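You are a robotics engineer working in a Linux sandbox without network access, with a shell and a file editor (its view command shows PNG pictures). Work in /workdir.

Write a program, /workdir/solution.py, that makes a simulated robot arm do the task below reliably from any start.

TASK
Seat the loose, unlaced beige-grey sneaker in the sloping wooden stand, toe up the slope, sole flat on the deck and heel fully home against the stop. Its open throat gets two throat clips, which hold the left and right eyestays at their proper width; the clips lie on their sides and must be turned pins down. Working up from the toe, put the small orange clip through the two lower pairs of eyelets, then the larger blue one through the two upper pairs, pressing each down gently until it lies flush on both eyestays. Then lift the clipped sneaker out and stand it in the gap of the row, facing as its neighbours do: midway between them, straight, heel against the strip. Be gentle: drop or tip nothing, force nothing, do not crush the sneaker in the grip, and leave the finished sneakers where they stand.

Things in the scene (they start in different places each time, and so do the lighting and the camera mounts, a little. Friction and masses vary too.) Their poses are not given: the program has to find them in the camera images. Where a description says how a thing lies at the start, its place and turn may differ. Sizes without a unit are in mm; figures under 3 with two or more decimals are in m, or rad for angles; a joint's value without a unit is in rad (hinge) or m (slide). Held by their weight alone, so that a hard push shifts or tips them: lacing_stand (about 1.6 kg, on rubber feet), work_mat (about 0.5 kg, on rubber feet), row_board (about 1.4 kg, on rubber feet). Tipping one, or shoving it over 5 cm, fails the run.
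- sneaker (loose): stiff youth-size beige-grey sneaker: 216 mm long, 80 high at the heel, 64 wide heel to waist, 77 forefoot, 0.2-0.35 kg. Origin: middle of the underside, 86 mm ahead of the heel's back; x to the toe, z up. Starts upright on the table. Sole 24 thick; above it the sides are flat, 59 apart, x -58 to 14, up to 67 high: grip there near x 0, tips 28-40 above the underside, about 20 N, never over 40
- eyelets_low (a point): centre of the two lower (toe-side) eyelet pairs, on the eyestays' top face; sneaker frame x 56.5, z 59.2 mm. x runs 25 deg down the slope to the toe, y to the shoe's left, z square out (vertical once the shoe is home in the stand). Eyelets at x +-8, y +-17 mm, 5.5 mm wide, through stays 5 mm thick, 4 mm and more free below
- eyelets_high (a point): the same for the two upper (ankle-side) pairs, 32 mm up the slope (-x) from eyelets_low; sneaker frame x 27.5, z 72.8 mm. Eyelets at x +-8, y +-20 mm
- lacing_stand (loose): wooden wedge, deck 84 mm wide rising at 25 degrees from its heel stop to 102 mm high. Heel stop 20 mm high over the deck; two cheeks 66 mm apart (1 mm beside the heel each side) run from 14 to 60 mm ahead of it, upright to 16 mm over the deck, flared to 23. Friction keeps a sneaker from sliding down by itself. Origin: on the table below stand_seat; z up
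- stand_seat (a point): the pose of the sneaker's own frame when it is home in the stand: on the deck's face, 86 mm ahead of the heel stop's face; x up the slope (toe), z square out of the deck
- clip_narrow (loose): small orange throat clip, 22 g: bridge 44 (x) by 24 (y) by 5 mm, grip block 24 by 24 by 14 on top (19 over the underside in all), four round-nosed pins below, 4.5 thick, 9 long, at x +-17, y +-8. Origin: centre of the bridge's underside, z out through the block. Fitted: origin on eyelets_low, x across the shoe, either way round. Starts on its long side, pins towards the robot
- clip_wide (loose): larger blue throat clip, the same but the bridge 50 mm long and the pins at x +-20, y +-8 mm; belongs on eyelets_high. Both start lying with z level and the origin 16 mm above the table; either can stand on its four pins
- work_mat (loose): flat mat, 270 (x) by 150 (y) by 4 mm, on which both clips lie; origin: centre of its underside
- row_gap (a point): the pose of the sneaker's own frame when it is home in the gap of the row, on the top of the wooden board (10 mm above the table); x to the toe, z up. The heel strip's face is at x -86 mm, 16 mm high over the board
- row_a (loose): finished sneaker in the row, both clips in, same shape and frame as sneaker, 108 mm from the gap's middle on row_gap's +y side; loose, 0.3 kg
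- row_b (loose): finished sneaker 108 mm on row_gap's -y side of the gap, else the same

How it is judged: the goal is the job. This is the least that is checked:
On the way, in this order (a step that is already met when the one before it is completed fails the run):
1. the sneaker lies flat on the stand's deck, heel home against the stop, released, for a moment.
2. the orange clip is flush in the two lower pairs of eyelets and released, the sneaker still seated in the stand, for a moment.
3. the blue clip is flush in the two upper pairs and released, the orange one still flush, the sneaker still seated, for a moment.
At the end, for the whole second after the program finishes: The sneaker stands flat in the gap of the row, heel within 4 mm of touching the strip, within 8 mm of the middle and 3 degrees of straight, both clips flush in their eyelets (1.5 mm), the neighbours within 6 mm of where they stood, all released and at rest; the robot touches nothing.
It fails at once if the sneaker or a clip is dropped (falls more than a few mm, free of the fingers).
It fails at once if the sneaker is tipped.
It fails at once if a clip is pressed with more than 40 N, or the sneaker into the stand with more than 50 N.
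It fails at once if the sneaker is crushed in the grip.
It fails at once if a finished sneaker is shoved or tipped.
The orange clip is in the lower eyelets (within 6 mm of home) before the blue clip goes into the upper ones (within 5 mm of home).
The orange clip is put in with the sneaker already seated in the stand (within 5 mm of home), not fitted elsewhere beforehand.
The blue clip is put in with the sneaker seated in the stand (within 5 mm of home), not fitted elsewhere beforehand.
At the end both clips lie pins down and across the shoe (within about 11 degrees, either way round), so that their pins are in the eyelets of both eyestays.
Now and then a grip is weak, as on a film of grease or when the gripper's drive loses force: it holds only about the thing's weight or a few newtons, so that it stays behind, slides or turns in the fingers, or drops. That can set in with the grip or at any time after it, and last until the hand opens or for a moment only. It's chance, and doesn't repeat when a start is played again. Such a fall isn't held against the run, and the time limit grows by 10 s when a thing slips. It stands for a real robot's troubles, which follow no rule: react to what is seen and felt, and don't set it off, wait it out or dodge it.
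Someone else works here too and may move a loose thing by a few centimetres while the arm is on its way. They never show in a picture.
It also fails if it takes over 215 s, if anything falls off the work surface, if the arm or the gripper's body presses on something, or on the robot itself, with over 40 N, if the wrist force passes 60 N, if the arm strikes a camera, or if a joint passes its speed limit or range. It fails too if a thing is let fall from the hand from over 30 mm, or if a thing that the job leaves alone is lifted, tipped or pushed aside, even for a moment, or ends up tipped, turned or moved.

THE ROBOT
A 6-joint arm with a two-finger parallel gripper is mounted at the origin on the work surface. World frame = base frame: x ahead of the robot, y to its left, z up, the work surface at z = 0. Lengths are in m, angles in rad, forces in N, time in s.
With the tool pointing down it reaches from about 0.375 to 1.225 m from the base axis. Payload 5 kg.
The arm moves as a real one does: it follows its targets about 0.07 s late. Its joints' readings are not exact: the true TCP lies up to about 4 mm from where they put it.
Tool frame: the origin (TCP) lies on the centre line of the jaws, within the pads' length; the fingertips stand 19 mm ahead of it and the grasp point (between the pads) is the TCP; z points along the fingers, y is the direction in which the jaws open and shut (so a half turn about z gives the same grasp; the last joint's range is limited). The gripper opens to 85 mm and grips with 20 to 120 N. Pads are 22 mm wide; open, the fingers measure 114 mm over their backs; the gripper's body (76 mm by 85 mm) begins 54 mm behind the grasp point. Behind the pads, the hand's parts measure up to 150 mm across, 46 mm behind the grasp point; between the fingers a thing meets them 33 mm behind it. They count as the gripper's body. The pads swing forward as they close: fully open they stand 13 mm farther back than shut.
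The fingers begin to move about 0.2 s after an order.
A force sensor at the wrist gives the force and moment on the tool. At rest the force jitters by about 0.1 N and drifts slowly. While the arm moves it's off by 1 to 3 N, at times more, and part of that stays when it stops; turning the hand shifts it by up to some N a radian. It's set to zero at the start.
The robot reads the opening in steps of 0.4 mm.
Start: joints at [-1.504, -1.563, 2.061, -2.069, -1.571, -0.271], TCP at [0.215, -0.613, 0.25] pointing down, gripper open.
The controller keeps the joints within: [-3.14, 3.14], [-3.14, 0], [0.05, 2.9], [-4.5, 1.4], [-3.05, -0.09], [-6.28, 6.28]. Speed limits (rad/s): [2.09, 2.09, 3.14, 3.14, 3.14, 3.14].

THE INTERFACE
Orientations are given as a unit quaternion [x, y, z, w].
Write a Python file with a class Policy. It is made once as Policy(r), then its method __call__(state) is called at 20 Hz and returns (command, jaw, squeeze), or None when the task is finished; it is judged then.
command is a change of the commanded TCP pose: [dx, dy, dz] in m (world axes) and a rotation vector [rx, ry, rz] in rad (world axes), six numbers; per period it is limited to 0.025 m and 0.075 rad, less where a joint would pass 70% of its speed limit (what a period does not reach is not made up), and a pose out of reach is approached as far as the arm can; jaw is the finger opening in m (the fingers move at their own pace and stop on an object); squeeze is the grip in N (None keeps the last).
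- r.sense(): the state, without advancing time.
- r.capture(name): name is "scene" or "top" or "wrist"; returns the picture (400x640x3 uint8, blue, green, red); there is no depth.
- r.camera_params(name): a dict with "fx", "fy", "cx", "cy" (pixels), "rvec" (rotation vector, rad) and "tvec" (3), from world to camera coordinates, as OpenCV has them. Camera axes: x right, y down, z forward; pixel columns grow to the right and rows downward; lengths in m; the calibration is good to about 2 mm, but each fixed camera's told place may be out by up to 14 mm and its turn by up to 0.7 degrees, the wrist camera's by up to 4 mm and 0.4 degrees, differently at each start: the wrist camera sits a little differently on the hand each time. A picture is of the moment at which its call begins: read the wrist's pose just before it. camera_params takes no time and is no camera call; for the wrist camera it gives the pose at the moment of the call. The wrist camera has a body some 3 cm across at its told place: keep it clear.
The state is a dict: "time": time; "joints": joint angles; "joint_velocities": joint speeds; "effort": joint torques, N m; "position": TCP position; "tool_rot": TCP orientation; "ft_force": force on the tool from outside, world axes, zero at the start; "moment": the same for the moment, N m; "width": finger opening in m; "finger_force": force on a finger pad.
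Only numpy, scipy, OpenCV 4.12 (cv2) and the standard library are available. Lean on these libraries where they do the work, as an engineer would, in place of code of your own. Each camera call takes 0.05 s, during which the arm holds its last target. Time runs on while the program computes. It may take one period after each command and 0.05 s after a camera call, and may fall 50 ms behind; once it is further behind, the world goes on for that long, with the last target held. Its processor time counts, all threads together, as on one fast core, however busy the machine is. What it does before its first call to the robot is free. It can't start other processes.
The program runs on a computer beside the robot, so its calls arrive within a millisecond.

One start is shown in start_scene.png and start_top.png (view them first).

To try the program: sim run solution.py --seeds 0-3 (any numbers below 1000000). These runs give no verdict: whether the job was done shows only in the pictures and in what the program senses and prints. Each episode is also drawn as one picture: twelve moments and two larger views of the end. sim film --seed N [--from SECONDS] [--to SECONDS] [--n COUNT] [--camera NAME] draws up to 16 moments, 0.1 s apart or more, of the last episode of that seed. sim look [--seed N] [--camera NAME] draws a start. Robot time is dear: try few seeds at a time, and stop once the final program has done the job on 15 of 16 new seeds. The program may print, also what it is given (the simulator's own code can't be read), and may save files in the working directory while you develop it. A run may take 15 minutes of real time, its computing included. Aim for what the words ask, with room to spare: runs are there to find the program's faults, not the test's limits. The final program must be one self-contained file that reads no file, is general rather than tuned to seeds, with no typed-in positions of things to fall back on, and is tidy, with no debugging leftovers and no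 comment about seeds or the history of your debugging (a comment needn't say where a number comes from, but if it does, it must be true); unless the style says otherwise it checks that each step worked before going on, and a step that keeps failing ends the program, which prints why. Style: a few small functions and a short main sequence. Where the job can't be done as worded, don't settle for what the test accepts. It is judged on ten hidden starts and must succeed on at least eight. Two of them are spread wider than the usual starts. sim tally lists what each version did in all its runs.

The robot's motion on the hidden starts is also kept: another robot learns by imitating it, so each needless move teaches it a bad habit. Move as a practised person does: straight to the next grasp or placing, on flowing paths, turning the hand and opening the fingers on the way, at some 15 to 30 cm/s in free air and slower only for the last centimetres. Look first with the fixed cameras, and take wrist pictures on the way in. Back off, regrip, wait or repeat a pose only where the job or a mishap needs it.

```bash
cd /workdir; ls -la; sim --help; nproc; python3 -V
```

View /workdir/start_scene.png

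View /workdir/start_top.png

```text
total 748
drwxr-xr-x  3 agent agent   4096 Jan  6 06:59 .
drwxr-xr-x 23 root  root    4096 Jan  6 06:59 ..
drwxr-xr-x  2 agent agent   4096 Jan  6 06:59 pics
-rw-r--r--  1 agent agent 394412 Jan  1  1970 start_scene.png
-rw-r--r--  1 agent agent 352433 Jan  1  1970 start_top.png
usage: sim [-h] {run,look,film,tally} ...

positional arguments:
  {run,look,film,tally}

options:
  -h, --help            show this help message and exit
4
Python 3.13.15
```

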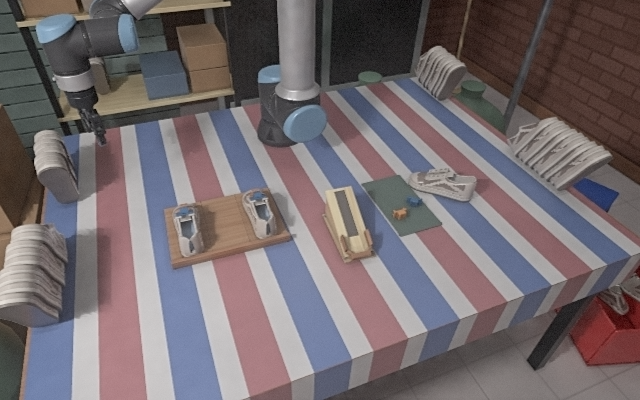

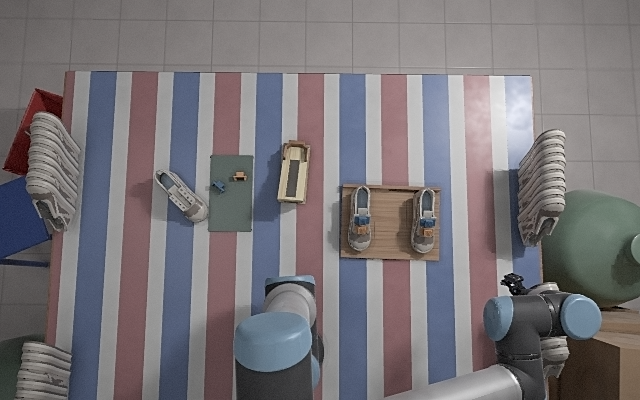

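```bash
cd /workdir; for c in run look film tally; do sim $c --help; done; ls pics; python3 -c "import numpy,scipy,cv2;print(numpy.__version__,scipy.__version__,cv2.__version__)"; pip list 2>/dev/null
```

```text
usage: sim run [-h] [--seeds SEEDS] [--film] program

positional arguments:
  program

options:
  -h, --help     show this help message and exit
  --seeds SEEDS
  --film
usage: sim look [-h] [--seed SEED] [--camera CAMERA]

options:
  -h, --help       show this help message and exit
  --seed SEED
  --camera CAMERA
usage: sim film [-h] [--seed SEED] [--from START] [--to STOP] [--n N]
                [--camera CAMERA]

options:
  -h, --help       show this help message and exit
  --seed SEED
  --from START
  --to STOP
  --n N
  --camera CAMERA
usage: sim tally [-h] [program]

positional arguments:
  program

options:
  -h, --help  show this help message and exit
2.3.5 1.16.1 4.12.0
```

```bash
cd /workdir; for s in 1 2 3; do sim look --seed $s; done; sim look --seed 1 --camera wrist; ls -la . pics
```

```text
picture: /workdir/pics/look_1.png
picture: /workdir/pics/look_2.png
picture: /workdir/pics/look_3.png
picture: /workdir/pics/look_4.png
.:
total 748
drwxr-xr-x  3 agent agent   4096 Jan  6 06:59 .
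drwxr-xr-x 23 root  root    4096 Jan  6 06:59 ..
drwxr-xr-x  2 agent agent   4096 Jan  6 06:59 pics
-rw-r--r--  1 agent agent 394412 Jan  1  1970 start_scene.png
-rw-r--r--  1 agent agent 352433 Jan  1  1970 start_top.png

pics:
total 1540
drwxr-xr-x 2 agent agent   4096 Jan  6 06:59 .
drwxr-xr-x 3 agent agent   4096 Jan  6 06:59 ..
-rw-r--r-- 1 agent agent 408682 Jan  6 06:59 look_1.png
-rw-r--r-- 1 agent agent 408362 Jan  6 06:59 look_2.png
-rw-r--r-- 1 agent agent 409330 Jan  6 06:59 look_3.png
-rw-r--r-- 1 agent agent 339921 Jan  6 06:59 look_4.png
```

View /workdir/pics/look_1.png

View /workdir/pics/look_2.png

View /workdir/pics/look_3.png

View /workdir/pics/look_4.png

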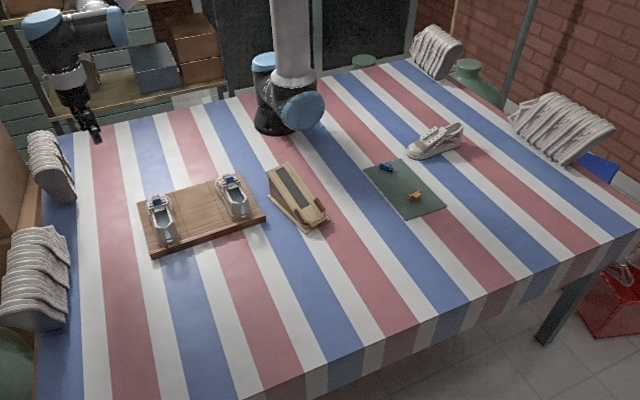

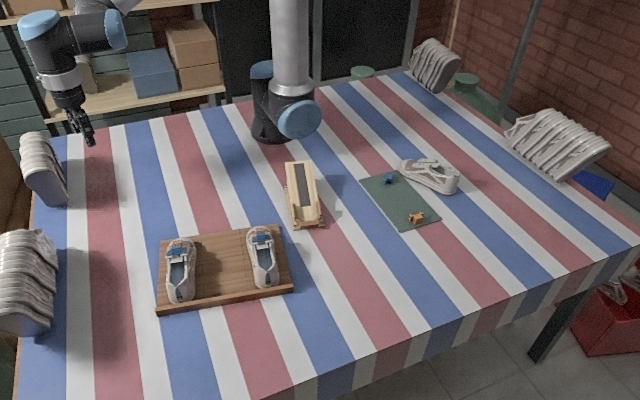

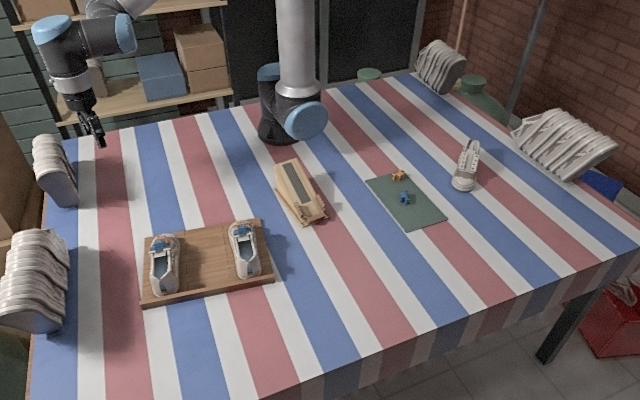

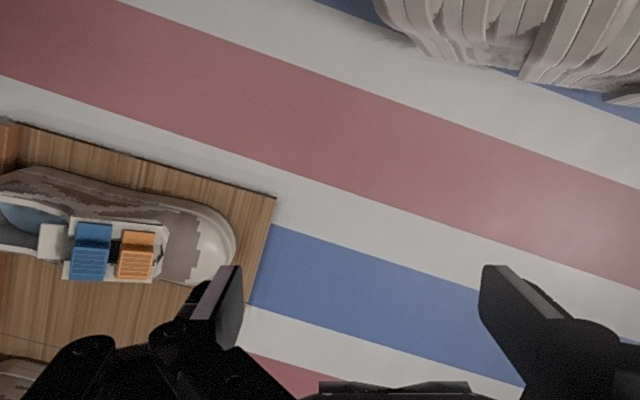

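```bash
cd /workdir; mkdir -p dev data; cat > dev/grab.py <<'E'
import numpy as np, cv2, pickle, os, time
class Policy:
    def __init__(s,r):
        s.r=r
    def __call__(s,st):
        d={'state':st}
        for n in ('scene','top','wrist'):
            d[n+'_p']=s.r.camera_params(n); d[n]=s.r.capture(n)
        k=len([f for f in os.listdir('/workdir/data') if f.startswith('start')])
        pickle.dump(d,open('/workdir/data/start_%d.pkl'%time.time_ns(),'wb'))
        print({k:v for k,v in d.items() if k.endswith('_p') or k=='state'})
        return None
E
time sim run dev/grab.py --seeds 0-1; ls data pics
```

```text
seed 0: ran (1.45 s)
  peaks (forces smoothed over 0.04 s; joint_speed as a share of its limit): {'wrist_N': 0.04, 'joint_speed': 0.0}
  printed:
    {'state': {'time': 0.0, 'joints': array([-1.50400776, -1.56330409,  2.06121457, -2.06879705, -1.57080008,
           -0.27101997]), 'joint_velocities': array([ 0.00040837, -0.00024879, -0.00022917, -0.001304  ,  0.00067552,
           -0.00028848]), 'effort': array([ 1.57095574e-02, -4.21276009e+01, -4.14705307e+01, -4.13116149e+00,
           -3.31607436e-03,  6.80198209e-03]), 'position': array([ 0.21540881, -0.61327887,  0.2503393 ]), 'tool_rot': array([ 8.15910620e-01, -5.78178051e-01,  2.70289641e-05,  3.61761796e-05]), 'ft_force': array([0., 0., 0.]), 'moment': array([-6.07989976e-05, -8.55461320e-04,  5.17477449e-04]), 'finger_force': 0.0, 'width': 0.085568}, 'scene_p': {'fx': 429.4357041921546, 'fy': 429.4357041921546, 'cx': 313.83322457345446, 'cy': 199.36311676371426, 'rvec': array([ 1.96125261,  1.3005323 , -0.58623519]), 'tvec': array([-0.13453334, -0.26205298,  1.72039587])}, 'top_p': {'fx': 416.0578710614352, 'fy': 416.0578710614352, 'cx': 313.57211805069574, 'cy': 197.4825674965498, 'rvec': array([ 2.17509594, -2.16350534,  0.1081959 ]), 'tvec': array([-0.07053899,  0.52098435,  1.42662506])}, 'wrist_p': {'fx': 393.5640779029277, 'fy': 393.5640779029277, 'cx': 318.9834552083902, 'cy': 199.7787209312562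, 'rvec': array([-0.51626385,  3.02692893,  0.40551962]), 'tvec': array([0.0175756 , 0.59396488, 0.55037027])}}
seed 1: ran (1.45 s)
  peaks (forces smoothed over 0.04 s; joint_speed as a share of its limit): {'wrist_N': 0.04, 'joint_speed': 0.0}
  printed:
    {'state': {'time': 0.0, 'joints': array([-1.50399835, -1.56329547,  2.06120145, -2.06880641, -1.57079743,
           -0.27099508]), 'joint_velocities': array([-3.49429382e-04,  2.85403104e-04, -6.75495364e-05, -8.93528679e-04,
            2.78423157e-03,  6.67684271e-04]), 'effort': array([ 1.92708015e-02, -4.21491357e+01, -4.14624027e+01, -4.12872265e+00,
            1.48312327e-02,  1.55260560e-02]), 'position': array([ 0.21541599, -0.61328705,  0.25034318]), 'tool_rot': array([ 8.15906144e-01, -5.78184367e-01,  3.24382264e-05,  4.07136879e-05]), 'ft_force': array([0., 0., 0.]), 'moment': array([0.00991528, 0.00660981, 0.00373619]), 'finger_force': 0.0, 'width': 0.085568}, 'scene_p': {'fx': 429.4357041921546, 'fy': 429.4357041921546, 'cx': 313.83322457345446, 'cy': 199.36311676371426, 'rvec': array([ 2.00520865,  1.30651051, -0.58397778]), 'tvec': array([-0.14331845, -0.3130987 ,  1.69088163])}, 'top_p': {'fx': 416.0578710614352, 'fy': 416.0578710614352, 'cx': 313.57211805069574, 'cy': 197.4825674965498, 'rvec': array([ 2.19107042, -2.15762569,  0.12944743]), 'tvec': array([-0.07306033,  0.5130248 ,  1.40042321])}, 'wrist_p': {'fx': 393.5640779029277, 'fy': 393.5640779029277, 'cx': 318.9834552083902, 'cy': 199.7787209312562, 'rvec': array([-0.51626385,  3.02692893,  0.40551962]), 'tvec': array([0.01757264, 0.59396474, 0.5503696 ])}}
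2 run
data:
start_1799218807324209669.pkl
start_1799218808185136737.pkl

pics:
look_1.png
look_2.png
look_3.png
look_4.png

real	0m4.217s
user	0m0.020s
sys	0m0.012s
```

```bash
cd /workdir; sim run dev/grab.py --seeds 2-13 | grep -c ran; cat > dev/a.py <<'E'
import numpy as np, cv2, pickle, glob
from scipy.spatial.transform import Rotation as R
np.set_printoptions(precision=4,suppress=True)
fs=sorted(glob.glob('data/start_*'))
tiles=[]
for i,f in enumerate(fs):
    d=pickle.load(open(f,'rb'))
    st=d['state']
    for n in ('scene','top','wrist'):
        p=d[n+'_p'];Rm=R.from_rotvec(p['rvec']).as_matrix();C=-Rm.T@p['tvec']
        if i<3:
            print(n,C)
            if n=='wrist':
                T=R.from_quat(st['tool_rot']).as_matrix()
                print(T.T@(C-st['position']),'\n',T.T@Rm.T,'\n',T)
    # ortho
    p=d['top_p']
    xs=np.arange(1.05,0.3,-0.002);ys=np.arange(0.8,-0.7,-0.002)
    X,Y=np.meshgrid(xs,ys,indexing='ij')
    P=np.stack([X,Y,0*X],-1)@R.from_rotvec(p['rvec']).as_matrix().T+p['tvec']
    im=cv2.remap(d['top'],(P[...,0]/P[...,2]*p['fx']+p['cx']).astype('f4'),(P[...,1]/P[...,2]*p['fy']+p['cy']).astype('f4'),cv2.INTER_CUBIC)
    cv2.putText(im,str(i),(5,20),0,.7,(0,255,0),2)
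    tiles.append(im)
cv2.imwrite('pics/o1.png',np.vstack([np.hstack(tiles[i:i+2]) for i in range(0,8,2)]))
cv2.imwrite('pics/o2.png',np.vstack([np.hstack(tiles[i:i+2]) for i in range(8,14,2)]))
E
python3 dev/a.py
```

View /workdir/pics/o1.png

View /workdir/pics/o2.png

```text
12
scene [ 1.394  -0.4411  0.9164]
top [ 0.3649 -0.0458  1.4472]
wrist [ 0.2544 -0.6715  0.3747]
[ 0.0679 -0.0175 -0.1243] 
 [[ 0.     -0.9647 -0.2633]
 [ 1.      0.0001 -0.0004]
 [ 0.0004 -0.2633  0.9647]] 
 [[ 0.3314 -0.9435  0.    ]
 [-0.9435 -0.3314 -0.0001]
 [ 0.0001  0.     -1.    ]]
scene [ 1.4064 -0.4642  0.9236]
top [ 0.3754 -0.0695  1.4717]
wrist [ 0.2544 -0.6715  0.3747]
[ 0.0679 -0.0175 -0.1243] 
 [[ 0.     -0.9647 -0.2632]
 [ 1.      0.0001 -0.0004]
 [ 0.0004 -0.2632  0.9647]] 
 [[ 0.3314 -0.9435  0.    ]
 [-0.9435 -0.3314 -0.0001]
 [ 0.0001  0.     -1.    ]]
scene [ 1.3962 -0.4291  0.9104]
top [ 0.3982 -0.0826  1.4877]
wrist [ 0.2544 -0.6715  0.3747]
[ 0.0679 -0.0175 -0.1243] 
 [[ 0.     -0.9647 -0.2633]
 [ 1.      0.0001 -0.0004]
 [ 0.0004 -0.2633  0.9647]] 
 [[ 0.3314 -0.9435  0.    ]
 [-0.9435 -0.3314 -0.0001]
 [ 0.0001  0.     -1.    ]]
```

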